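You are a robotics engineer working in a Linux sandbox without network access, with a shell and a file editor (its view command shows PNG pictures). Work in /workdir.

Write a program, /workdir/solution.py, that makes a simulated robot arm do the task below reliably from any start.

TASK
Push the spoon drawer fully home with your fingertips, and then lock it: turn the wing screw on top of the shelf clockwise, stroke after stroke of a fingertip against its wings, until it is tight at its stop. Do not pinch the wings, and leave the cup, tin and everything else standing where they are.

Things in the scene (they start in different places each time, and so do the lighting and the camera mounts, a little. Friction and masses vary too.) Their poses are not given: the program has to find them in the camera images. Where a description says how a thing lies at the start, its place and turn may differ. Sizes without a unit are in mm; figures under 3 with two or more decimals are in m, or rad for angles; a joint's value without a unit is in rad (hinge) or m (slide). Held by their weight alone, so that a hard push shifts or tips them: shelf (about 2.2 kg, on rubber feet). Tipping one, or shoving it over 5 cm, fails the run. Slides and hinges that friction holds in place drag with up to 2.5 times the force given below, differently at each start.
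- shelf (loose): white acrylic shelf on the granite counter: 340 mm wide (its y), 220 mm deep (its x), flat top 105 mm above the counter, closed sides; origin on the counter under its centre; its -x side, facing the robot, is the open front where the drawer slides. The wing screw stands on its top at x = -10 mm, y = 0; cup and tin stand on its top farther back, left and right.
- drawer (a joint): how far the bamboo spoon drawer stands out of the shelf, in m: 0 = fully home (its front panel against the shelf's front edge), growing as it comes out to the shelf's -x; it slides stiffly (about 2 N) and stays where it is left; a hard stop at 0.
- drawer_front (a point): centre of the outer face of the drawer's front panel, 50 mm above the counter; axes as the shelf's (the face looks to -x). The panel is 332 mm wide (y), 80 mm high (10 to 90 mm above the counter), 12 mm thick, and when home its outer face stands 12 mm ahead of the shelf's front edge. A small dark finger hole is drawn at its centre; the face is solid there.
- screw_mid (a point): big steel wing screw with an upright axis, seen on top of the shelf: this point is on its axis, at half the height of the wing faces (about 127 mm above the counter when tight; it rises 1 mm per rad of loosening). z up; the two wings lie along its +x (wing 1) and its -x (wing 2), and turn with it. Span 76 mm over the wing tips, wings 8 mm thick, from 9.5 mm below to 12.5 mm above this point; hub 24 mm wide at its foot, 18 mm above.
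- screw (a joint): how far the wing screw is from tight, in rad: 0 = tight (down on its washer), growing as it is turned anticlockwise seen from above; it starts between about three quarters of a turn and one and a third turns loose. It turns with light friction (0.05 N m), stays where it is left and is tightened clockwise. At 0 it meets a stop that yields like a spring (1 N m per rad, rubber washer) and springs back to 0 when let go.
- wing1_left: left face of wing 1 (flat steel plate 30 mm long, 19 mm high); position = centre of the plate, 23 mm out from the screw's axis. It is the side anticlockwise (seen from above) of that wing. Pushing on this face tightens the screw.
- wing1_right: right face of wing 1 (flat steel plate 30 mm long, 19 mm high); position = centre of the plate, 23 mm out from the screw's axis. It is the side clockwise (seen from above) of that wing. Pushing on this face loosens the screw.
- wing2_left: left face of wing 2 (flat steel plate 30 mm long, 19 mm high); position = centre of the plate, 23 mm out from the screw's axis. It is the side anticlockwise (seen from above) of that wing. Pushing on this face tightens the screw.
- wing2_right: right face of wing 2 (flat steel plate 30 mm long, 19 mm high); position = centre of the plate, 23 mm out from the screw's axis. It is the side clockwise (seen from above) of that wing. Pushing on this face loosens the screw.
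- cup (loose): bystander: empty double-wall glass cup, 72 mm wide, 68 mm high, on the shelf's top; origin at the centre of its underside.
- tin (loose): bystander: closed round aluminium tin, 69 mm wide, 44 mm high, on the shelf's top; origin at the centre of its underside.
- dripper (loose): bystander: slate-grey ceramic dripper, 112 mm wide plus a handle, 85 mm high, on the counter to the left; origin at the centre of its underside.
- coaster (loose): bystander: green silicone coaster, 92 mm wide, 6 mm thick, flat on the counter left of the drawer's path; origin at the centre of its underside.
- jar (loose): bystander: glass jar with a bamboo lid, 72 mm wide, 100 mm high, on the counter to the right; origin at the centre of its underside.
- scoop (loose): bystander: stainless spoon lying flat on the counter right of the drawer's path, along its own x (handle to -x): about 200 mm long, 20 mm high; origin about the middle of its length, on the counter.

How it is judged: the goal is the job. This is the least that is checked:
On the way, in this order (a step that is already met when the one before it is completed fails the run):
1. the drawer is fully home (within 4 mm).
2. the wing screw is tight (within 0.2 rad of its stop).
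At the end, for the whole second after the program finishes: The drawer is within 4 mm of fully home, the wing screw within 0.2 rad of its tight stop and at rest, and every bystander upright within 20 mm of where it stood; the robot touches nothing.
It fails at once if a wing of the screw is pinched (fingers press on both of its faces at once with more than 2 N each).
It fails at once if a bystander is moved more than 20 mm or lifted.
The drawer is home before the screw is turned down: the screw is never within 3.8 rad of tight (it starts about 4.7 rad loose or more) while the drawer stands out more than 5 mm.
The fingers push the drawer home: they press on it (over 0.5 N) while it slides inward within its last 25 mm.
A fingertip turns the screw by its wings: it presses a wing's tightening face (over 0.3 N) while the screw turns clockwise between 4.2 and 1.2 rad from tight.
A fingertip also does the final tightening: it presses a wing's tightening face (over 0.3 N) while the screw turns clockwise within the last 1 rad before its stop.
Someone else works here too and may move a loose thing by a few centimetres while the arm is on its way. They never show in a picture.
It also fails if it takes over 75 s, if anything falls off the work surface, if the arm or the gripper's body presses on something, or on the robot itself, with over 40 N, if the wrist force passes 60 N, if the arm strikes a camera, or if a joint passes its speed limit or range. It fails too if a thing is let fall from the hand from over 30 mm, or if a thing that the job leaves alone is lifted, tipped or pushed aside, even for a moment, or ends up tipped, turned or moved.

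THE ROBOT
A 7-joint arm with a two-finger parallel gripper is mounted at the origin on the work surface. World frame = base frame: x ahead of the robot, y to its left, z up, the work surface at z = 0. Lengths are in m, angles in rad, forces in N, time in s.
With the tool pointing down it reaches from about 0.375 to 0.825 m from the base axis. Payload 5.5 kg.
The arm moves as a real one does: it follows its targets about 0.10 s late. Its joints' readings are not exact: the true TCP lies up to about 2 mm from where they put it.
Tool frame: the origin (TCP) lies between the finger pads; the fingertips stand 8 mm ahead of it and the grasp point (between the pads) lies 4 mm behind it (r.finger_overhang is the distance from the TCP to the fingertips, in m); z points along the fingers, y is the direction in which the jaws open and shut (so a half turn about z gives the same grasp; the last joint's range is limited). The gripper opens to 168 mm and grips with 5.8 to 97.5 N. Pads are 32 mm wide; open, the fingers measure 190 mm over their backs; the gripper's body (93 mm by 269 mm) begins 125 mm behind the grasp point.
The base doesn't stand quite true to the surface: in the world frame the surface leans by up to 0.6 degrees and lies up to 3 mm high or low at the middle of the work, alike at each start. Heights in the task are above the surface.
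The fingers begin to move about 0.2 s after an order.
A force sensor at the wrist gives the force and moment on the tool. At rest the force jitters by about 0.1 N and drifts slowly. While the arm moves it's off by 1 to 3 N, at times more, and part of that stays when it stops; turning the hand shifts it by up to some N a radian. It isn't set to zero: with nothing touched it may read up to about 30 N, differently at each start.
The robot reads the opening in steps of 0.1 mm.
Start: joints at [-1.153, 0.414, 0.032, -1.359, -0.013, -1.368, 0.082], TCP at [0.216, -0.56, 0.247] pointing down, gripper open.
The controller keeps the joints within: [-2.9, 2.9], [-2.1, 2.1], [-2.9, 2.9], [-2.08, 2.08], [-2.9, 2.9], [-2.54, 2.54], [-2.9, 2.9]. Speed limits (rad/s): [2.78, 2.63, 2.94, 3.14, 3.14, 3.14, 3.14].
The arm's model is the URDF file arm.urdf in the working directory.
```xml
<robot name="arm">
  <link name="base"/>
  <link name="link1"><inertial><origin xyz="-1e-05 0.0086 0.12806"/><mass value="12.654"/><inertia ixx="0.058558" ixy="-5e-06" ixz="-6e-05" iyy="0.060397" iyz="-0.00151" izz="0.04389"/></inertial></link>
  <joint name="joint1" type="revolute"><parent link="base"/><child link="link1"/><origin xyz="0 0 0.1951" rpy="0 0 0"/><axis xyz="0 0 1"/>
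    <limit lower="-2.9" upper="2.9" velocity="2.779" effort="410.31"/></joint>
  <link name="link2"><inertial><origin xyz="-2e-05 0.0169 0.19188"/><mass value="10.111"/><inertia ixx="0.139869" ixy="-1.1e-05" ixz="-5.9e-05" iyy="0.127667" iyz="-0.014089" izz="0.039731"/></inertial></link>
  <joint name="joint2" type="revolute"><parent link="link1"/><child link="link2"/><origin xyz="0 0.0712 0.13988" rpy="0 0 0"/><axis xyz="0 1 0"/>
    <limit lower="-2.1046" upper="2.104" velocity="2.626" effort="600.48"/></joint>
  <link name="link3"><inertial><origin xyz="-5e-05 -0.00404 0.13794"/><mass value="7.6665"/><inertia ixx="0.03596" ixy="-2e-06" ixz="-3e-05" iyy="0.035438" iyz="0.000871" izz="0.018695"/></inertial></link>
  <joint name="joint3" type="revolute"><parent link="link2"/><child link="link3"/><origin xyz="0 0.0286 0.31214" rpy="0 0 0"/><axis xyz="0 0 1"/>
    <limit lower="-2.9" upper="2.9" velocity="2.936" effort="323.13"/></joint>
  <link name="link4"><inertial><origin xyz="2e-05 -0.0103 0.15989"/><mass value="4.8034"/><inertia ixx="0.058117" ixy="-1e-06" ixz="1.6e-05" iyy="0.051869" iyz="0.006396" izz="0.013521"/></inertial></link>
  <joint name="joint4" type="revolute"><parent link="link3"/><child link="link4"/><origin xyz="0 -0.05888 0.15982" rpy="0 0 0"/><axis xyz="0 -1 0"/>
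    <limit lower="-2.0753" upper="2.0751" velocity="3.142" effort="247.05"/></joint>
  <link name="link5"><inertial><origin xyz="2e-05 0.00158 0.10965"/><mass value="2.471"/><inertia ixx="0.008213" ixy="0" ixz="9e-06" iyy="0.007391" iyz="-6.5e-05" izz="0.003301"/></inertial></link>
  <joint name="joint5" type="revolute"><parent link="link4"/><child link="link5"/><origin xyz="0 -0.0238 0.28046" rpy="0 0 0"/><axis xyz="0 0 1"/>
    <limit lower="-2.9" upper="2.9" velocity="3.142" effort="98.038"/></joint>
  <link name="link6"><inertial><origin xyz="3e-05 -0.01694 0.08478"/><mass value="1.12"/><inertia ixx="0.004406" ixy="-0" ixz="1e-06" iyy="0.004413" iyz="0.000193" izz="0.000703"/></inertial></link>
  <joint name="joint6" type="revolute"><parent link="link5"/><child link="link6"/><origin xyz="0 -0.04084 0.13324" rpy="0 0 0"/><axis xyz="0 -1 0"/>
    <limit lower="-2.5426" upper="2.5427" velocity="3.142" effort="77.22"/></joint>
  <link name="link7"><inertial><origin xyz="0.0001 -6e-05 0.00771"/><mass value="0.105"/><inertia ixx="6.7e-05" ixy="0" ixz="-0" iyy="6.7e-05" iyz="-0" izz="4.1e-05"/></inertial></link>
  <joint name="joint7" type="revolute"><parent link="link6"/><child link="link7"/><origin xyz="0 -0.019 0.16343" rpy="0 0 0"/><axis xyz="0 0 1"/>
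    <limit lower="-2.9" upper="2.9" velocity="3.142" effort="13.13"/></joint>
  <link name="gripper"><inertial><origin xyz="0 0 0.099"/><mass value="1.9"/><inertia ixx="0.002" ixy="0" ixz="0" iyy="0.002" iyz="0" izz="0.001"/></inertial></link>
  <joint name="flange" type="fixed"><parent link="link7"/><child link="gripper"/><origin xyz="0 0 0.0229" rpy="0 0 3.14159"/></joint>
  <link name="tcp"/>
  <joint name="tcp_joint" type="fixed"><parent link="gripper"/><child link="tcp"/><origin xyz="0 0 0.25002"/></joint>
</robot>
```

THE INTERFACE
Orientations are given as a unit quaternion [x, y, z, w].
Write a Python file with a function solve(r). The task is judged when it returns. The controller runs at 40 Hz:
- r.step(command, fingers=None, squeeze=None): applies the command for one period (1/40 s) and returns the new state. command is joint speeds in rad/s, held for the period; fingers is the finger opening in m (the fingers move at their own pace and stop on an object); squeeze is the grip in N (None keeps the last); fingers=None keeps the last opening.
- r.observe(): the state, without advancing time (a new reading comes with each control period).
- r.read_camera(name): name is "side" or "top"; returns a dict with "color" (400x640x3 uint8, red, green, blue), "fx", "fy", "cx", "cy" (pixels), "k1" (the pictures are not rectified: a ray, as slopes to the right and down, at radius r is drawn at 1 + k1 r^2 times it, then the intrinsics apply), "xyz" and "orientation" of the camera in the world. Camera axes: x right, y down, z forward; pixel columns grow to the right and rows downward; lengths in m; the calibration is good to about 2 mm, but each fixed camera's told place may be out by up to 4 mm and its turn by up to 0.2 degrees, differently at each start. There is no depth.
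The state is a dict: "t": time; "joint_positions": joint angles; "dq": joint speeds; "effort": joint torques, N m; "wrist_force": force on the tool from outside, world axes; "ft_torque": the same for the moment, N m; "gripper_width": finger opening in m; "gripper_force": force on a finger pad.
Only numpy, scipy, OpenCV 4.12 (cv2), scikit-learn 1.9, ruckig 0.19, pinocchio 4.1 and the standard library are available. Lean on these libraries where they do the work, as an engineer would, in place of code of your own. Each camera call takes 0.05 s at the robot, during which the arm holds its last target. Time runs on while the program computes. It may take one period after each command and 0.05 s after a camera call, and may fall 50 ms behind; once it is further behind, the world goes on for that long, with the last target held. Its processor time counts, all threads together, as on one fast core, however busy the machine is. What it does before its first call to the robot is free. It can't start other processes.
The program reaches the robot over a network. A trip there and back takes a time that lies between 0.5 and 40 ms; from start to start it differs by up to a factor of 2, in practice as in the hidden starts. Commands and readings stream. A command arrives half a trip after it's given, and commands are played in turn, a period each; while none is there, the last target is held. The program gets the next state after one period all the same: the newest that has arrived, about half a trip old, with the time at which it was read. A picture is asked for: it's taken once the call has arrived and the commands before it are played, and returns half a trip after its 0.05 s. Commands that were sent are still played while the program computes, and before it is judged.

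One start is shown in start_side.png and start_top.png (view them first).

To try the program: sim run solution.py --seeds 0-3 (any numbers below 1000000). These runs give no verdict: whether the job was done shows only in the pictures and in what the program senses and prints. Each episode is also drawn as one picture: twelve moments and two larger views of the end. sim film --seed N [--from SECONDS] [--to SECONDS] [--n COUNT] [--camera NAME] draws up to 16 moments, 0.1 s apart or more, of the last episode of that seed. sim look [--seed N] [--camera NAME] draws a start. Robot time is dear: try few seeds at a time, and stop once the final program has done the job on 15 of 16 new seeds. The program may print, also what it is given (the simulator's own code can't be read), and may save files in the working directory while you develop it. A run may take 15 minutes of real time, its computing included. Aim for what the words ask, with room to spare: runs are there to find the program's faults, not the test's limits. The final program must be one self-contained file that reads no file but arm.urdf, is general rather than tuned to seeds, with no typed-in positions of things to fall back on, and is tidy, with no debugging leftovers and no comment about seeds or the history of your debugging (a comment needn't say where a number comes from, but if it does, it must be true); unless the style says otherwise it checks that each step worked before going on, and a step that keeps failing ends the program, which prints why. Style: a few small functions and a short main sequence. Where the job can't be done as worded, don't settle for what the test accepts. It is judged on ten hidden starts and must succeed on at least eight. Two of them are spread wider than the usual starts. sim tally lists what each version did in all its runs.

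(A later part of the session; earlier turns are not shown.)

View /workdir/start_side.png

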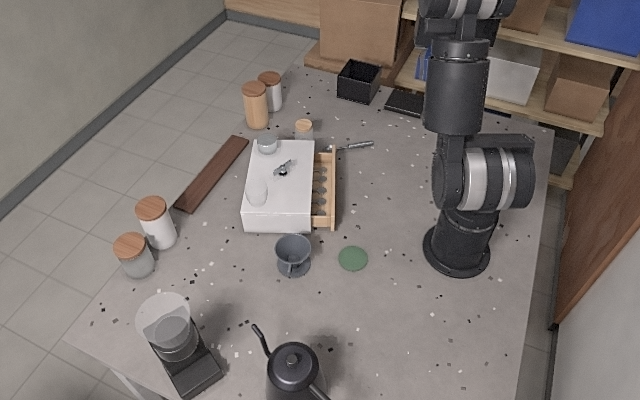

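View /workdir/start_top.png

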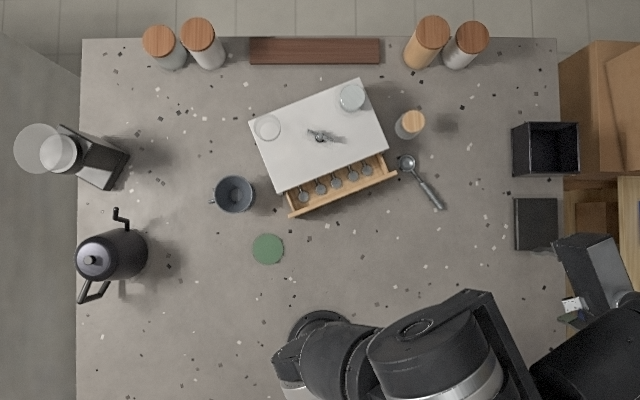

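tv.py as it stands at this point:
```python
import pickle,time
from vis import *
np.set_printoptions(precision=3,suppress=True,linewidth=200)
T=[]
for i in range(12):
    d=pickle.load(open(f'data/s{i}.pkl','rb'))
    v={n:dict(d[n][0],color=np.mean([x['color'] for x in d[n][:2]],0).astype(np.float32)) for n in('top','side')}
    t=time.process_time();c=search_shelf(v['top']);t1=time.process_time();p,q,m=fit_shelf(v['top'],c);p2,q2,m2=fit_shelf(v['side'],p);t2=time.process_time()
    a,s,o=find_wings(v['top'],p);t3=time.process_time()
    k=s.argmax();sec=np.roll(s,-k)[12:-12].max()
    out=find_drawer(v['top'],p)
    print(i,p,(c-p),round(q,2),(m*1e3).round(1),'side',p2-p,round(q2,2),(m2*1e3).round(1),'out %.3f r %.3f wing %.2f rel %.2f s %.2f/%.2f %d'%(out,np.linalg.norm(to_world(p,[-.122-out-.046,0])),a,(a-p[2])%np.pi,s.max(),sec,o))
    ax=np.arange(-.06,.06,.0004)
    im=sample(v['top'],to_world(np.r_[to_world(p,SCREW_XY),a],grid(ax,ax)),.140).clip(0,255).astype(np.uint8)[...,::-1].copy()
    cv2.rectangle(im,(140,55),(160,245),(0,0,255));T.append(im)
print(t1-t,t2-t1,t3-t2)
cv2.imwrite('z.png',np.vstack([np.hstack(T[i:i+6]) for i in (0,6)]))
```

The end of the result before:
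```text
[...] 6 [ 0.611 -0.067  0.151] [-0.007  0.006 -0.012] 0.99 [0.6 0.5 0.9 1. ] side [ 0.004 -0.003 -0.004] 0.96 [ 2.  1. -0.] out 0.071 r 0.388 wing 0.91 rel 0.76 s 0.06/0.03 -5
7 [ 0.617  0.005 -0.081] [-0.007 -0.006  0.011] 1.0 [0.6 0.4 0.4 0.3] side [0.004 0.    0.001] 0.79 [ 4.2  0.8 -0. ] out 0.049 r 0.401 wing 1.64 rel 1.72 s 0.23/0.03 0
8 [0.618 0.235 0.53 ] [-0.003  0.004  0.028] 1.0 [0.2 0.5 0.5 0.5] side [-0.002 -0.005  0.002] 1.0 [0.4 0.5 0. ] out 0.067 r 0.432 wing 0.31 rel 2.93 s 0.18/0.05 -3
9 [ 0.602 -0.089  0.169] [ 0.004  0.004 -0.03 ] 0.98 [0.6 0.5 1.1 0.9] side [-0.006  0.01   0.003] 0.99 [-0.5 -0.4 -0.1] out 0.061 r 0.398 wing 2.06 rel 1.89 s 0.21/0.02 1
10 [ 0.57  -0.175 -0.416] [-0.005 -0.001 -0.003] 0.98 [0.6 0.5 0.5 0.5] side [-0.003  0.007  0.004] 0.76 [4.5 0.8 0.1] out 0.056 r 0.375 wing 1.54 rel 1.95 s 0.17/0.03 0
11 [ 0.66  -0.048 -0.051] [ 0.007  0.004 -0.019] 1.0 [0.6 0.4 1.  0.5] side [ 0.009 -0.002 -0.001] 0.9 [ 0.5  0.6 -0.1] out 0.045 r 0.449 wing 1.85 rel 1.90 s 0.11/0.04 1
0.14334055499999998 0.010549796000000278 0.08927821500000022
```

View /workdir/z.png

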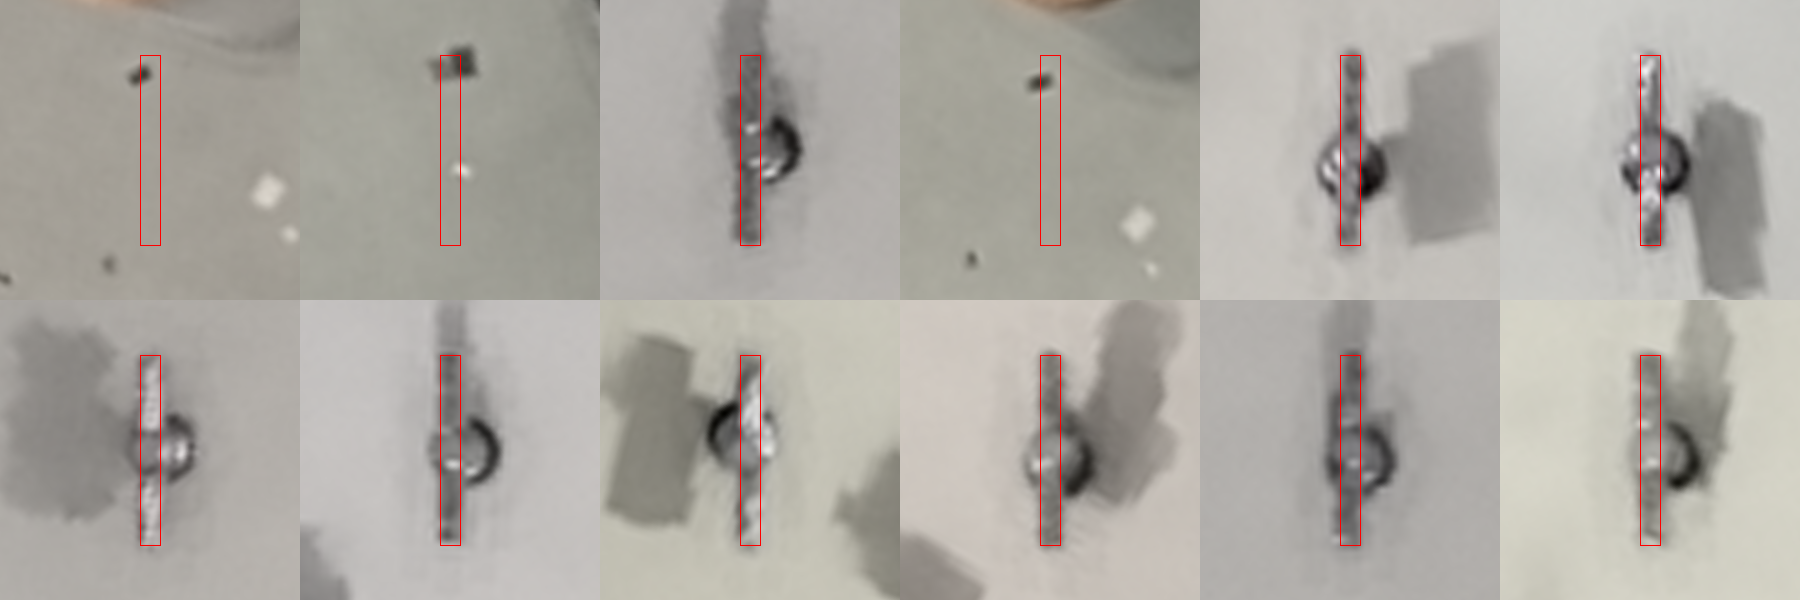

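```bash
cd /workdir; cat > solution.py <<'E'
"""Push the spoon drawer home, then tighten the wing screw with strokes of a fingertip.

The gripper stays shut throughout, so the wings cannot be pinched. A plane frame is
(x, y, yaw); a hand pose is (x, y, z, yaw) of the fingertips, which point down.
"""
import cv2
import numpy as np
import pinocchio as pin
from ruckig import InputParameter, Ruckig, Synchronization, Trajectory
from scipy.ndimage import gaussian_filter, gaussian_filter1d
from scipy.optimize import least_squares
from scipy.spatial.transform import Rotation

# The shelf, in its own frame.
SHELF_HALF = np.array([0.110, 0.170])
SHELF_TOP = 0.105
PANEL_HOME_X, PANEL_BOTTOM, PANEL_TOP = -0.122, 0.010, 0.090
SCREW_XY = np.array([-0.010, 0.0])
WING_TOP, WING_HALF_THICKNESS = 0.142, 0.004

# The robot.
PERIOD = 1 / 40
TIP_HALF = np.array([0.016, 0.011])  # the shut fingertips, along tool x and y
SENSOR_TO_TIP, WRIST_TO_TIP = 0.25, 0.444
WRIST_MIN_RADIUS = 0.45  # any nearer the base and the elbow runs out of range
WRIST_TURN = 2.7  # usable turn of the hand, either way from its bearing

# The plan.
TRAVEL_Z, PUSH_Z, STROKE_Z = 0.23, 0.070, 0.121
STROKE_RADIUS = 0.028  # where a corner of the fingertip presses the wing
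STROKE_LEAD = 0.55  # the finger comes down this far behind the wing, rad
STOP_FORCE = 7.5  # more than the drawer's or the screw's friction can give
MAX_FAILURES = 4


class StepFailed(Exception):
    """One try at a step did not work."""


def rot(angle):
    return np.array([[np.cos(angle), -np.sin(angle)], [np.sin(angle), np.cos(angle)]])


def to_world(frame, xy):
    return frame[:2] + np.asarray(xy) @ rot(frame[2]).T


def to_frame(frame, xy):
    return (xy - frame[:2]) @ rot(frame[2])


def bearing(xy):
    return np.arctan2(xy[1], xy[0])


def half_turns(angle, low=-np.pi / 2):
    """The angle, shifted by half turns into [low, low + pi)."""
    return low + (angle - low) % np.pi


def grid(xs, ys):
    return np.stack(np.meshgrid(xs, ys, indexing="ij"), axis=-1)


# ---------------------------------------------------------------- seeing

def snap(r, camera):
    view = r.read_camera(camera)
    return dict(view, color=view["color"].astype(np.float32))


def sample(view, xy, z):
    """The colours a camera sees at a grid of world points xy, at height z."""
    points = np.dstack([xy, np.full(xy.shape[:2], z)])
    rays = (points - view["xyz"]) @ Rotation.from_quat(view["orientation"]).as_matrix()
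    slopes = rays[..., :2] / rays[..., 2:]
    slopes *= 1 + view["k1"] * np.sum(slopes**2, axis=-1, keepdims=True)
    pixels = slopes * [view["fx"], view["fy"]] + [view["cx"], view["cy"]]
    return cv2.remap(view["color"], pixels.astype(np.float32), None, cv2.INTER_CUBIC)


def search_shelf(view):
    """Rough shelf frame: the rectangle of its size that is whiter than its surround on every side."""
    cell, candidates = 0.006, []
    area = grid(*[np.arange(-0.7, 0.7, cell)] * 2)
    depth, width = np.round(SHELF_HALF / cell).astype(int)
    for yaw in np.radians(np.arange(-70, 71, 5)):
        frame = np.r_[view["xyz"][:2], yaw]
        white = sample(view, to_world(frame, area), SHELF_TOP)[..., 2]
        rows, columns = cv2.blur(white, (2 * width - 5, 3)), cv2.blur(white, (3, 2 * depth - 5))
        sides = [(im, half, axis, sign) for im, half, axis in ((rows, depth, 0), (columns, width, 1))
                 for sign in (-1, 1)]
        inside = np.array([np.roll(im, sign * (half - 2), axis) for im, half, axis, sign in sides])
        outside = np.array([np.roll(im, sign * (half + 2), axis) for im, half, axis, sign in sides])
        score = inside.min(axis=0) - outside.max(axis=0)
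        at = np.unravel_index(score.argmax(), score.shape)
        candidates.append((score[at], *to_world(frame, area[at]), yaw))
    return np.array(max(candidates)[1:])


def fit_shelf(view, shelf):
    """Refine a shelf frame on the edges of its top; also give the share of edge points that agree."""
    for reach in (0.022, 0.008):
        offsets, edges = np.arange(-reach, reach, 0.0005), []
        for normal in np.array([[-1, 0], [1, 0], [0, -1], [0, 1]]):
            half = abs(normal) @ SHELF_HALF
            if normal[0] != -1 and to_frame(shelf, view["xyz"][:2]) @ normal > half + 0.01:
                continue  # a white wall shows below this edge
            along = np.linspace(-0.92, 0.92, 30)[:, None] * SHELF_HALF * abs(normal[::-1])
            lines = to_world(shelf, along[:, None] + (half + offsets)[:, None] * normal)
            slope = gaussian_filter1d(sample(view, lines, SHELF_TOP).min(axis=-1), 2, order=1)
            edges += [(line[k], normal, half) for line, k in zip(lines, slope.argmin(axis=1))]
        points, normals, halves = map(np.array, zip(*edges))
        fit = least_squares(lambda frame: np.sum(to_frame(frame, points) * normals, axis=1) - halves,
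                            shelf, loss="cauchy", f_scale=0.002)
        shelf = fit.x
    return shelf, np.mean(abs(fit.fun) < 0.003)


def find_drawer(view, shelf):
    """How far the drawer stands out, from where the bamboo's colour ends."""
    def outline(z):
        out = np.arange(-0.03, 0.2, 0.001)
        area = grid(PANEL_HOME_X - out, np.linspace(-0.14, 0.14, 40))
        red, _, blue = sample(view, to_world(shelf, area), z).T
        warmth = np.median((red - blue) / (red + blue + 20), axis=0)
        return out[np.flatnonzero(warmth >= (warmth.max() + np.median(warmth[-40:])) / 2)[-1]]

    return min(outline(PANEL_TOP), outline(PANEL_BOTTOM))


def wing_score(view, frame):
    """How well two parallel edges, bright or dark, run along both wings laid in this frame."""
    along, across = np.arange(-42, 43), np.arange(-14, 15)
    grey = sample(view, to_world(frame, grid(along, across) / 1000), WING_TOP).mean(axis=-1)
    edge = abs(gaussian_filter(grey, 1, order=(0, 1))) - abs(gaussian_filter(grey, 1, order=(1, 0)))
    wings = [edge[(sign * along > 12) & (sign * along < 36)].mean(axis=0) for sign in (-1, 1)]
    return sum(np.sqrt(wing[abs(across - side) <= 3].max(initial=0)) for wing in wings for side in (-4, 4))


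def find_wings(top, side, screw):
    """The direction of the wings in the world, up to a half turn."""
    angles = np.radians(np.arange(0, 180, 3))
    scores = [wing_score(top, np.r_[screw, a]) + 0.5 * wing_score(side, np.r_[screw, a]) for a in angles]
    return angles[gaussian_filter1d(scores, 1.5, mode="wrap").argmax()]


class Scene:
    """The shelf, drawer and wings as both cameras see them with the arm out of the way."""

    def __init__(self, r, earlier=None):
        top, self.side = snap(r, "top"), snap(r, "side")
        known = earlier is not None and not earlier.moved(self.side)
        from_top, agreement = fit_shelf(top, earlier.shelf if known else search_shelf(top))
        if agreement < 0.7:
            raise StepFailed("the top camera does not show the shelf clearly")
        from_side, agreement = fit_shelf(self.side, from_top)
        shift = (from_side - from_top)[:2]
        if agreement < 0.6 or np.linalg.norm(shift) > 0.018:
            shift = np.zeros(2)
        self.shelf = from_top + np.r_[0.4 * shift, 0]  # the cameras' mounting errors partly cancel
        self.drawer = find_drawer(top, from_top)
        aligned_side = dict(self.side, xyz=self.side["xyz"] - np.r_[shift, 0])
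        self.wings = find_wings(top, aligned_side, to_world(from_top, SCREW_XY))

    def moved(self, side):
        """Whether a newer side picture, which the hand may partly cover, shows the shelf elsewhere."""
        cell, margin = 0.002, 30
        area = to_world(self.shelf, grid(*[np.arange(-h, h, cell) for h in SHELF_HALF + 0.01 + margin * cell]))
        greys = [np.log(sample(view, area, SHELF_TOP)[..., 2].clip(5)) for view in (self.side, side)]
        old, new = [(gaussian_filter(g, 1) - gaussian_filter(g, 3)).clip(-0.05, 0.05) for g in greys]
        match = cv2.matchTemplate(new, old[margin:-margin, margin:-margin], cv2.TM_CCORR)
        return np.linalg.norm(np.subtract(cv2.minMaxLoc(match)[3], margin)) * cell > 0.003


# ---------------------------------------------------------------- moving

def profile(start, goal, speed, acceleration):
    """Jerk-limited positions from rest to rest, one for each control period."""
    n = len(start)
    order, trajectory = InputParameter(n), Trajectory(n)
    order.current_position, order.target_position = list(start), list(goal)
    order.max_velocity, order.max_acceleration = [speed] * n, [acceleration] * n
    order.max_jerk, order.synchronization = [8 * acceleration] * n, Synchronization.Phase
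    Ruckig(n).calculate(order, trajectory)
    times = np.arange(PERIOD, trajectory.duration + PERIOD, PERIOD)
    return [np.array(trajectory.at_time(t)[0]) for t in times]


class Arm:
    """Moves the shut hand and feels the force on its fingertips."""

    def __init__(self, r):
        self.model = pin.buildModelFromUrdf("arm.urdf")
        self.data, self.tcp = self.model.createData(), self.model.getFrameId("tcp")
        self.r, self.state = r, r.observe()
        self.target = np.array(self.state["joint_positions"])
        self.pose = None

    def joints_for(self, pose):
        """Inverse kinematics with joint 3 held; near the base the hand leans outward."""
        outward = np.r_[pose[:2], 0] / np.linalg.norm(pose[:2])
        shortfall = 0.005 * np.logaddexp(0, (WRIST_MIN_RADIUS - np.linalg.norm(pose[:2])) / 0.005)
        lean = np.arcsin(shortfall / WRIST_TO_TIP) * np.cross([0, 0, 1], outward)
        rotation = pin.exp3(lean) @ pin.rpy.rpyToMatrix(np.pi, 0, pose[3])
        position = pose[:3] - self.r.finger_overhang * rotation[:, 2]
        q, free = self.target.copy(), [0, 1, 3, 4, 5, 6]
        q[0], q[6] = bearing(pose), bearing(pose) - pose[3]
        for _ in range(50):
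            jacobian = pin.computeFrameJacobian(self.model, self.data, q, self.tcp, pin.LOCAL_WORLD_ALIGNED)
            at = self.data.oMf[self.tcp]
            error = np.r_[position - at.translation, pin.log3(rotation @ at.rotation.T)]
            if np.linalg.norm(error) < 1e-6 and np.all(abs(q) < self.model.upperPositionLimit - 0.02):
                return q
            q[free] += np.linalg.solve(jacobian[:, free], error).clip(-0.3, 0.3)
        raise StepFailed(f"the hand cannot reach {np.round(pose, 3)}")

    def command(self, q):
        self.state = self.r.step((q - self.target) / PERIOD, fingers=0.0, squeeze=40.0)
        self.target = q

    def tip_force(self):
        """Force on the fingertips, not zeroed. Sideways it is taken from the moment, which is steadier."""
        moment = self.state["ft_torque"]
        return np.array([-moment[1] / SENSOR_TO_TIP, moment[0] / SENSOR_TO_TIP, self.state["wrist_force"][2]])

    def settle(self):
        for _ in range(8):
            self.command(self.target)

    def travel(self, pose):
        for q in profile(self.target, self.joints_for(pose), 2.2, 4.0):
            self.command(q)
        self.pose = pose

    def follow(self, path, length, speed, limit=None):
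        """Move along path(s) from 0 to length. Give the s at which the force passed the limit, else None."""
        if limit:
            self.settle()
        zero = self.tip_force()
        for (s,) in profile([0], [length], speed, 5 * speed) + [(length,)] * (5 if limit else 0):
            self.command(self.joints_for(path(s)))
            self.pose = path(s)
            if limit and np.linalg.norm(self.tip_force() - zero) > limit:
                return s
        return None

    def line(self, goal, speed, limit=None):
        """Move straight to a pose; say whether the force passed the limit on the way."""
        start, length = self.pose, max(np.linalg.norm((goal - self.pose)[:3]), 1e-4)
        return self.follow(lambda s: start + (goal - start) * s / length, length, speed, limit) is not None

    def to_height(self, z, speed=0.2, limit=None):
        return self.line(np.r_[self.pose[:2], z, self.pose[3]], speed, limit)


# ---------------------------------------------------------------- the job

def look(arm, scene):
    """Lift the hand, swing it out of the cameras' way and look again."""
    if arm.pose is not None:
        arm.to_height(TRAVEL_Z)
        aside = bearing(scene.shelf) - 0.65
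        wrist = bearing(arm.pose) - arm.pose[3]
        wrist -= np.clip(wrist, -1.5, 1.5)  # unwind on the way
        arm.travel(np.r_[rot(aside) @ [0.6, 0], TRAVEL_Z, aside - wrist])
    return Scene(arm.r, scene)


def come_down(arm, scene, pose, clear_z):
    """Bring the fingertips to a pose from above, making sure that the shelf is still where it was seen."""
    arm.travel(np.r_[pose[:2], TRAVEL_Z, pose[3]])
    for z, speed, limit in ((clear_z, 0.2, None), (pose[2], 0.04, STOP_FORCE)):
        if arm.to_height(z, speed, limit):
            raise StepFailed("the fingers met something on the way down")
        if scene.moved(snap(arm.r, "side")):
            raise StepFailed("the shelf has moved")


def push_drawer(arm, scene):
    """Push the drawer to its stop. Give how much deeper the stop is felt than it was seen."""
    def touching(out):
        return np.r_[to_world(scene.shelf, [PANEL_HOME_X - TIP_HALF[0] - out, 0]), PUSH_Z, scene.shelf[2]]

    come_down(arm, scene, touching(scene.drawer + 0.025), SHELF_TOP + 0.012)
    stopped = arm.line(touching(0.009), 0.05, 1.5 * STOP_FORCE)
    arm.line(touching(0.012), 0.03) if not stopped else None
    stopped = stopped or arm.line(touching(-0.012), 0.006, STOP_FORCE)
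    deeper = to_frame(scene.shelf, arm.pose[:2])[0] + TIP_HALF[0] - PANEL_HOME_X
    arm.line(touching(0.015 - deeper), 0.08)
    if not stopped or deeper < -0.009:
        raise StepFailed("the drawer's stop was not felt where it should be")
    return deeper


def stroke(arm, scene, deeper):
    """Push a wing clockwise by up to half a turn. Give the angle it was pushed to and whether it is tight."""
    screw = to_world(scene.shelf, SCREW_XY + [deeper, 0])
    # Take the wing that passes by the front of the shelf, away from the cup and the tin.
    start = half_turns(scene.wings, scene.shelf[2] + 2.3) + STROKE_LEAD
    # The fingertip stands at 45 degrees to the wing, so that one corner presses at a steady radius.
    tip = [STROKE_RADIUS, WING_HALF_THICKNESS] + rot(np.pi / 4) @ TIP_HALF
    wrist = half_turns(bearing(screw) - start - np.pi / 4, -WRIST_TURN)
    length = min(STROKE_LEAD + np.pi, WRIST_TURN - wrist)

    def arc(s):
        return np.r_[screw + rot(start - s) @ tip, STROKE_Z, bearing(screw) - wrist - s]

    def press(begin, end, speed):
        stop = arm.follow(lambda s: arc(begin + s), end - begin, speed, STOP_FORCE)
        reached, relief = (end, 0.15) if stop is None else (begin + stop, 0.5)
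        arm.follow(lambda s: arc(reached - s), min(relief, reached), 1.5)
        return reached, stop is not None

    come_down(arm, scene, arc(0), WING_TOP + 0.02)
    reached, blocked = press(0, length, 0.7)
    if blocked:  # press again, slowly and with the sensor zeroed anew
        reached, blocked = press(max(reached - 0.5, 0), min(reached + 0.1, length), 0.3)
    return start - reached, blocked


def solve(r):
    arm, scene, deeper, pushed_to, tight, failures = Arm(r), None, None, None, False, 0
    while failures < MAX_FAILURES:
        try:
            scene = look(arm, scene)
            print(round(arm.state['t'],1), scene.shelf, scene.drawer, deeper, 'wings', half_turns(scene.wings-scene.shelf[2]), pushed_to and half_turns(scene.wings-pushed_to), tight)
            if deeper is None:
                deeper = push_drawer(arm, scene)
            elif tight:
                return
            else:
                pushed_to, tight = stroke(arm, scene, deeper)
        except StepFailed as why:
            failures += 1
            print(why)
E
cat > tv.py <<'E'
import pickle,time
from solution import *
np.set_printoptions(precision=3,suppress=True,linewidth=200)
class R:
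    finger_overhang=.008
    def __init__(s,d): s.d=d
    def read_camera(s,n): return s.d[n][0]
    def observe(s): return s.d['s']
for i in range(12):
    r=R(pickle.load(open(f'data/s{i}.pkl','rb')));t=time.process_time();S=Scene(r);t=time.process_time()-t
    top=snap(r,'top');c=search_shelf(top);p,q=fit_shelf(top,c);p2,_=fit_shelf(S.side,p)
    o=[]
    for v,pp in((top,p),(S.side,p2)):
        s=gaussian_filter1d([wing_score(v,np.r_[to_world(pp,SCREW_XY),a]) for a in np.radians(np.arange(0,180,3))],1.5,mode='wrap');k=s.argmax();o+=[np.radians(3*k),s.max(),np.roll(s,-k)[8:-8].max()]
    print(i,S.shelf,c-p,round(q,2),round(S.drawer,3),round(S.wings,2),np.array(o),round(t,2))
A=Arm(r)
for a,b in (([.33,0,.23,0],[.6,-.4,.23,0]),([.78,0,.23,0],[.48,-.36,.23,0]),([.33,0,.07,0],[.46,0,.07,0])):
    qa,qb=A.joints_for(np.array(a)),A.joints_for(np.array(b));pin.framesForwardKinematics(A.model,A.data,(qa+qb)/2);print(qa,qb,A.data.oMf[A.tcp].translation)
    pin.framesForwardKinematics(A.model,A.data,qa);print(A.data.oMf[A.tcp].translation)
E
python3 tv.py
```

```text
0 [0.647 0.099 0.286] [ 0.003  0.007 -0.024] 1.0 0.064 2.2 [ 2.199  9.815  6.198  2.147 16.701 11.861] 0.24
1 [0.643 0.16  0.431] [0.007 0.003 0.006] 1.0 0.042 0.37 [ 0.314 10.89   7.123  0.419 11.819  6.477] 0.2
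2 [0.64  0.01  0.131] [ 0.002  0.002 -0.044] 1.0 0.06 1.31 [1.309 9.653 5.387 1.414 8.895 5.873] 0.2
3 [0.662 0.005 0.136] [ 0.004  0.    -0.049] 1.0 0.04 0.1 [ 0.052 13.271  6.242  1.99   6.548  5.024] 0.2
4 [ 0.69  -0.02   0.031] [-0.003  0.002  0.056] 0.98 0.055 2.88 [ 2.932 13.372  5.643  2.88   8.061  7.189] 0.19
5 [0.599 0.075 0.074] [-0.001 -0.001  0.014] 1.0 0.038 2.93 [ 2.932 12.665  7.8    2.932 10.183  6.348] 0.2
6 [ 0.612 -0.068  0.151] [-0.002  0.003  0.023] 0.99 0.066 0.89 [ 0.838 11.31   5.197  2.094  5.898  5.189] 0.2
7 [ 0.618  0.006 -0.081] [ 0.002  0.002 -0.006] 1.0 0.042 1.62 [ 1.623 12.064  5.229  1.623 13.959  8.316] 0.2
8 [0.618 0.233 0.53 ] [-0.002  0.005 -0.007] 1.0 0.07 0.26 [ 0.209 12.205  6.177  0.367 11.299  6.043] 0.2
9 [ 0.6   -0.085  0.17 ] [0.003 0.    0.005] 0.98 0.064 2.04 [ 2.042 11.96   5.711  2.042 15.372  9.671] 0.2
10 [ 0.569 -0.172 -0.416] [ 0.002  0.003 -0.02 ] 0.98 0.037 1.52 [ 1.518  9.748  4.606  1.518 13.354  8.245] 0.2
11 [ 0.664 -0.049 -0.051] [ 0.006  0.005 -0.036] 1.0 0.043 1.88 [ 1.885  9.26   4.296  1.885 14.001  7.81 ] 0.19
[ 0.066  0.122  0.032 -1.804  0.023 -1.488  0.094] [-0.544  0.699  0.032 -0.921 -0.021 -1.522 -0.518] [ 0.517 -0.152  0.251]
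[ 0.332 -0.     0.238]
[ 0.045  0.884  0.032 -0.585 -0.025 -1.673  0.063] [-0.594  0.418  0.032 -1.375 -0.013 -1.349 -0.562] [ 0.668 -0.221  0.248]
[ 0.78  -0.     0.238]
[ 0.068  0.312  0.032 -2.016  0.019 -1.086  0.089] [ 0.066  0.305  0.032 -1.977 -0.013 -0.861  0.105] [ 0.396 -0.     0.074]
[ 0.332 -0.     0.078]
```

```bash
cd /workdir; python3 - <<'E'
s=open('solution.py').read()
s=s.replace('''def find_wings(top, side, screw):''','def find_wings(view, screw):').replace('''[wing_score(top, np.r_[screw, a]) + 0.5 * wing_score(side, np.r_[screw, a]) for a in angles]''','[wing_score(view, np.r_[screw, a]) for a in angles]')
s=s.replace('''        aligned_side = dict(self.side, xyz=self.side["xyz"] - np.r_[shift, 0])
''','').replace('find_wings(top, aligned_side, ','find_wings(top, ')
s=s.replace("warmth >= (warmth.max() + np.median(warmth[-40:])) / 2","warmth >= 0.3 * warmth.max() + 0.7 * np.median(warmth[-40:])")
open('solution.py','w').write(s)
E
python3 - <<'E'
import pickle
from solution import *
np.set_printoptions(linewidth=250)
for i in range(12):
    v=pickle.load(open(f'data/s{i}.pkl','rb'))['top'][0];v['color']=v['color'].astype(np.float32)
    p,_=fit_shelf(v,search_shelf(v));out=np.arange(0.02,.1,.002)
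    red,_,blue=sample(v,to_world(p,grid(PANEL_HOME_X-out,np.linspace(-.14,.14,40))),.09).T
    print(i,round(find_drawer(v,p),3),(100*np.median((red-blue)/(red+blue+20),axis=0)).astype(int))
E
cat > mkdev.sh <<'E'
cat solution.py > dev.py
cat >> dev.py <<'F'

_solve=solve
def solve(r):
    import pickle
    np.set_printoptions(precision=4,suppress=True)
    log=[];pics=[];ev=[]
    class P:
        finger_overhang=r.finger_overhang
        def observe(s): return r.observe()
        def step(s,*a,**k):
            st=r.step(*a,**k);log.append(st);return st
        def read_camera(s,n):
            v=r.read_camera(n);pics.append((len(log),n,v));return v
    if not hasattr(Arm,'_f'): Arm._f=Arm.follow;Scene._i=Scene.__init__
    def f(self,path,length,speed,limit=None):
        a=len(log);o=Arm._f(self,path,length,speed,limit);ev.append((a,len(log),length,speed,limit,o));return o
    def i(self,*a):
        Scene._i(self,*a);print(' t %.1f'%r.observe()['t'],self.shelf,'drawer %.3f wings %.2f'%(self.drawer,half_turns(self.wings-self.shelf[2])))
    Arm.follow=f;Scene.__init__=i
    g=globals()
    for n in('push_drawer','stroke'):
        g.setdefault('_'+n,g[n])
        def w(arm,scene,*a,n=n):
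            o=g['_'+n](arm,scene,*a);print('   ',n,np.round(o,4) if n[0]=='p' else (round(float(half_turns(o[0]-scene.shelf[2])),2),o[1]));return o
        g[n]=w
    try: _solve(P())
    finally:
        k=int([v for _,n,v in pics if n=='top'][0]['xyz'][0]*1e7);print('key',k)
        pickle.dump((log,pics,ev),open(f'data/r_{k}.pkl','wb'))
F
E
sh mkdev.sh; sim run dev.py --seeds 0,10
```

```text
0 0.066 [14 11 10 10 10 10 12 13 14 16 17 18 18 19 20 21 19 18 18 17 16 17 21 24 20 14 10  7  6  5  4  4  4  4  4  4  4  4  4  4]
1 0.048 [18 19 21 23 25 31 29 18 16 17 17 16 17 20 22 19 15 14 12 10  7  6  5  5  5  5  5  5  4  4  4  4  4  4  4  4  4  4  4  4]
2 0.062 [11 12 14 15 16 18 18 19 19 20 21 22 22 21 20 20 18 18 20 22 23 19 14 10  7  6  5  5  5  4  4  4  3  3  3  3  3  3  3  3]
3 0.043 [19 20 21 19 17 16 16 15 15 17 21 23 20 15 11  8  6  5  5  4  4  4  4  4  4  4  4  4  4  4  3  3  3  3  3  3  3  3  3  3]
4 0.056 [11 10 11 11 13 14 17 18 18 18 19 20 20 19 19 18 17 18 21 26 27 22 15 10  8  6  5  5  5  5  5  5  5  4  4  4  4  4  4  4]
5 0.041 [27 29 18 13 13 13 13 12 13 16 18 17 13 10  8  7  6  6  6  6  6  6  6  6  6  5  5  5  5  5  5  5  5  5  5  5  5  5  5  5]
6 0.073 [13 12 10  9  9  9  9 11 12 14 14 15 15 16 17 18 19 21 23 19 16 15 15 14 13 12 11  9  8  6  6  6  6  6  5  6  5  5  5  5]
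7 0.046 [16 19 20 23 25 27 28 21 18 18 18 18 17 17 15 13 10  7  5  4  4  4  4  3  3  3  3  3  3  3  4  4  3  3  3  3  3  3  3  3]
8 0.073 [16 13 10  9  8  8  9 12 14 15 17 18 19 20 20 21 22 19 18 17 16 15 16 19 21 19 18 17 13 10  9  8  8  8  8  7  6  6  6  6]
9 0.066 [13 14 14 15 16 20 22 23 23 24 25 27 30 30 24 20 19 18 16 15 17 21 22 16 11  8  7  7  6  6  6  6  6  6  6  6  6  5  5  5]
10 0.054 [12 12 14 16 17 18 19 22 25 29 25 17 15 15 16 15 14 13 12 10  8  6  5  4  4  4  4  4  4  4  4  4  4  4  4  4  4  4  3  3]
11 0.045 [20 21 22 23 20 18 17 17 16 16 19 24 25 22 20 16 12  8  7  6  5  4  4  4  4  4  4  4  4  4  4  4  4  4  4  4  4  4  4  4]
seed 0: ran (64.55 s, 0.18 s of it while the program computed)
  peaks (forces smoothed over 0.04 s; joint_speed as a share of its limit): {'wrist_N': 10.33, 'joint_speed': 0.74}
  printed:
     t 0.3 [0.6466 0.0985 0.2858] drawer 0.066 wings -1.23
    0.0 [0.6466 0.0985 0.2858] 0.06600000000000009 None wings -1.2283099981376306 None False
        push_drawer -0.0011
     t 12.1 [0.6469 0.0986 0.2863] drawer 0.002 wings -1.23
    12.0 [0.6469 0.0986 0.2863] 0.0020000000000000295 -0.0011249999999999455 wings -1.2287338608801455 None False
        stroke (-0.48, False)
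     t 23.2 [0.6469 0.0986 0.2859] drawer 0.002 wings -0.44
    23.1 [0.6469 0.0986 0.2859] 0.0020000000000000295 -0.0011249999999999455 wings -0.4430028267863939 0.037729621913343614 False
        stroke (-0.44, False)
     t 36.1 [0.6469 0.0986 0.2862] drawer 0.002 wings -0.29
    36.0 [0.6469 0.0986 0.2862] 0.0020000000000000295 -0.0011249999999999455 wings -0.2861609474115234 0.15707963267948966 False
        stroke (-0.29, False)
     t 52.0 [0.6469 0.0986 0.2861] drawer 0.002 wings -0.02
    51.9 [0.6469 0.0986 0.2861] 0.0020000000000000295 -0.0011249999999999455 wings -0.024253253716885803 0.0 False
        stroke (-0.27, True)
     t 63.2 [0.6469 0.0986 0.2859] drawer 0.002 wings -0.02
    63.1 [0.6469 0.0986 0.2859] 0.0020000000000000295 -0.0011249999999999455 wings -0.024059478606468954 0.24999999999999956 True
    key 3883240
seed 10: ran (51.25 s, 0.26 s of it while the program computed)
  peaks (forces smoothed over 0.04 s; joint_speed as a share of its limit): {'wrist_N': 24.85, 'joint_speed': 0.7}
  printed:
     t 0.3 [ 0.5694 -0.1725 -0.4159] drawer 0.054 wings -1.21
    0.0 [ 0.5694 -0.1725 -0.4159] 0.054000000000000076 None wings -1.2072818087200505 None False
        push_drawer 0.0022
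     t 12.4 [ 0.5694 -0.1724 -0.4167] drawer 0.005 wings -1.21
    12.2 [ 0.5694 -0.1724 -0.4167] 0.005000000000000032 0.002174999999999941 wings -1.2064603937040261 None False
        stroke (-0.22, False)
     t 23.1 [ 0.5693 -0.1725 -0.4165] drawer 0.005 wings -0.21
    23.0 [ 0.5693 -0.1725 -0.4165] 0.005000000000000032 0.002174999999999941 wings -0.21179904950336148 0.00790920647595783 False
        stroke (0.27, False)
     t 38.2 [ 0.5691 -0.1724 -0.4169] drawer 0.005 wings 0.36
    38.1 [ 0.5691 -0.1724 -0.4169] 0.005000000000000032 0.002174999999999941 wings 0.36451324089972914 0.09061599956833621 False
        stroke (-0.28, True)
     t 49.9 [ 0.5691 -0.1724 -0.4165] drawer 0.005 wings -0.00
    49.8 [ 0.5691 -0.1724 -0.4165] 0.005000000000000032 0.002174999999999941 wings -0.002394468233474889 0.27598085708119013 True
    key 4088596
seed 0 drawn, picture: /workdir/pics/film_15_0.png
seed 10 drawn, picture: /workdir/pics/film_15_10.png
2 run
```

```bash
cd /workdir; cat > pl.py <<'E'
import pickle,sys,numpy as np,cv2
rows=[]
for k in sys.argv[1:]:
    log,pics,ev=pickle.load(open(f'data/r_{k}.pkl','rb'))
    t=np.array([s['t'] for s in log]);F=np.array([s['wrist_force'] for s in log]);M=np.array([s['ft_torque'] for s in log])
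    im=np.full((420,1800,3),255,np.uint8)
    for y in range(0,21,2): cv2.line(im,(0,410-y*20),(1800,410-y*20),(220,220,220));cv2.putText(im,str(y),(0,410-y*20),0,.4,0)
    for a,b,L,v,lim,o in ev:
        if len(rows)==0: print('%.1f-%.1f'%(t[a],t[b-1]),round(L,3),v,lim,o)
        if lim:
            z=a+7;b=min(b+20,len(t))
            for y,c in((np.linalg.norm((F[z:b]-F[z])[:,:2],axis=1),(255,150,0)),(abs((F[z:b]-F[z])[:,2]),(0,200,0)),(np.linalg.norm((M[z:b]-M[z])[:,:2],axis=1)/.25,(0,0,255))):
                cv2.polylines(im,[np.c_[t[z:b]*1800/t[-1],410-y*20].astype(np.int32)],False,c)
    rows.append(im)
cv2.imwrite('z.png',np.vstack(rows))
E
python3 pl.py 3883240 4088596
```

View /workdir/z.png

View /workdir/pics/film_15_10.png

```text
1.6-2.5 0.113 0.2 None None
2.6-4.4 0.047 0.04 7.5 None
4.5-6.7 0.082 0.05 11.25 None
6.8-7.2 0.003 0.03 None None
7.2-9.4 0.024 0.006 7.5 0.010875
9.4-9.9 0.015 0.08 None None
9.9-11.0 0.16 0.2 None None
13.1-13.7 0.068 0.2 None None
13.8-15.5 0.041 0.04 7.5 None
15.6-20.4 2.944 0.7 7.5 None
20.4-20.9 0.15 1.5 None None
20.9-21.7 0.109 0.2 None None
24.9-25.6 0.068 0.2 None None
25.6-27.3 0.041 0.04 7.5 None
27.4-33.3 3.692 0.7 7.5 None
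33.3-33.7 0.15 1.5 None None
33.8-34.6 0.109 0.2 None None
37.9-38.5 0.068 0.2 None None
38.6-40.3 0.041 0.04 7.5 None
40.4-46.2 3.692 0.7 7.5 3.691592653589793
46.2-46.9 0.5 1.5 None None
46.9-49.2 0.5 0.3 7.5 None
49.2-49.6 0.15 1.5 None None
49.6-50.5 0.109 0.2 None None
53.8-54.5 0.068 0.2 None None
54.5-56.2 0.041 0.04 7.5 None
56.3-57.9 3.692 0.7 7.5 0.88375
57.9-58.6 0.5 1.5 None None
58.6-60.3 0.6 0.3 7.5 0.41625
60.3-61.0 0.5 1.5 None None
61.0-61.9 0.109 0.2 None None
```

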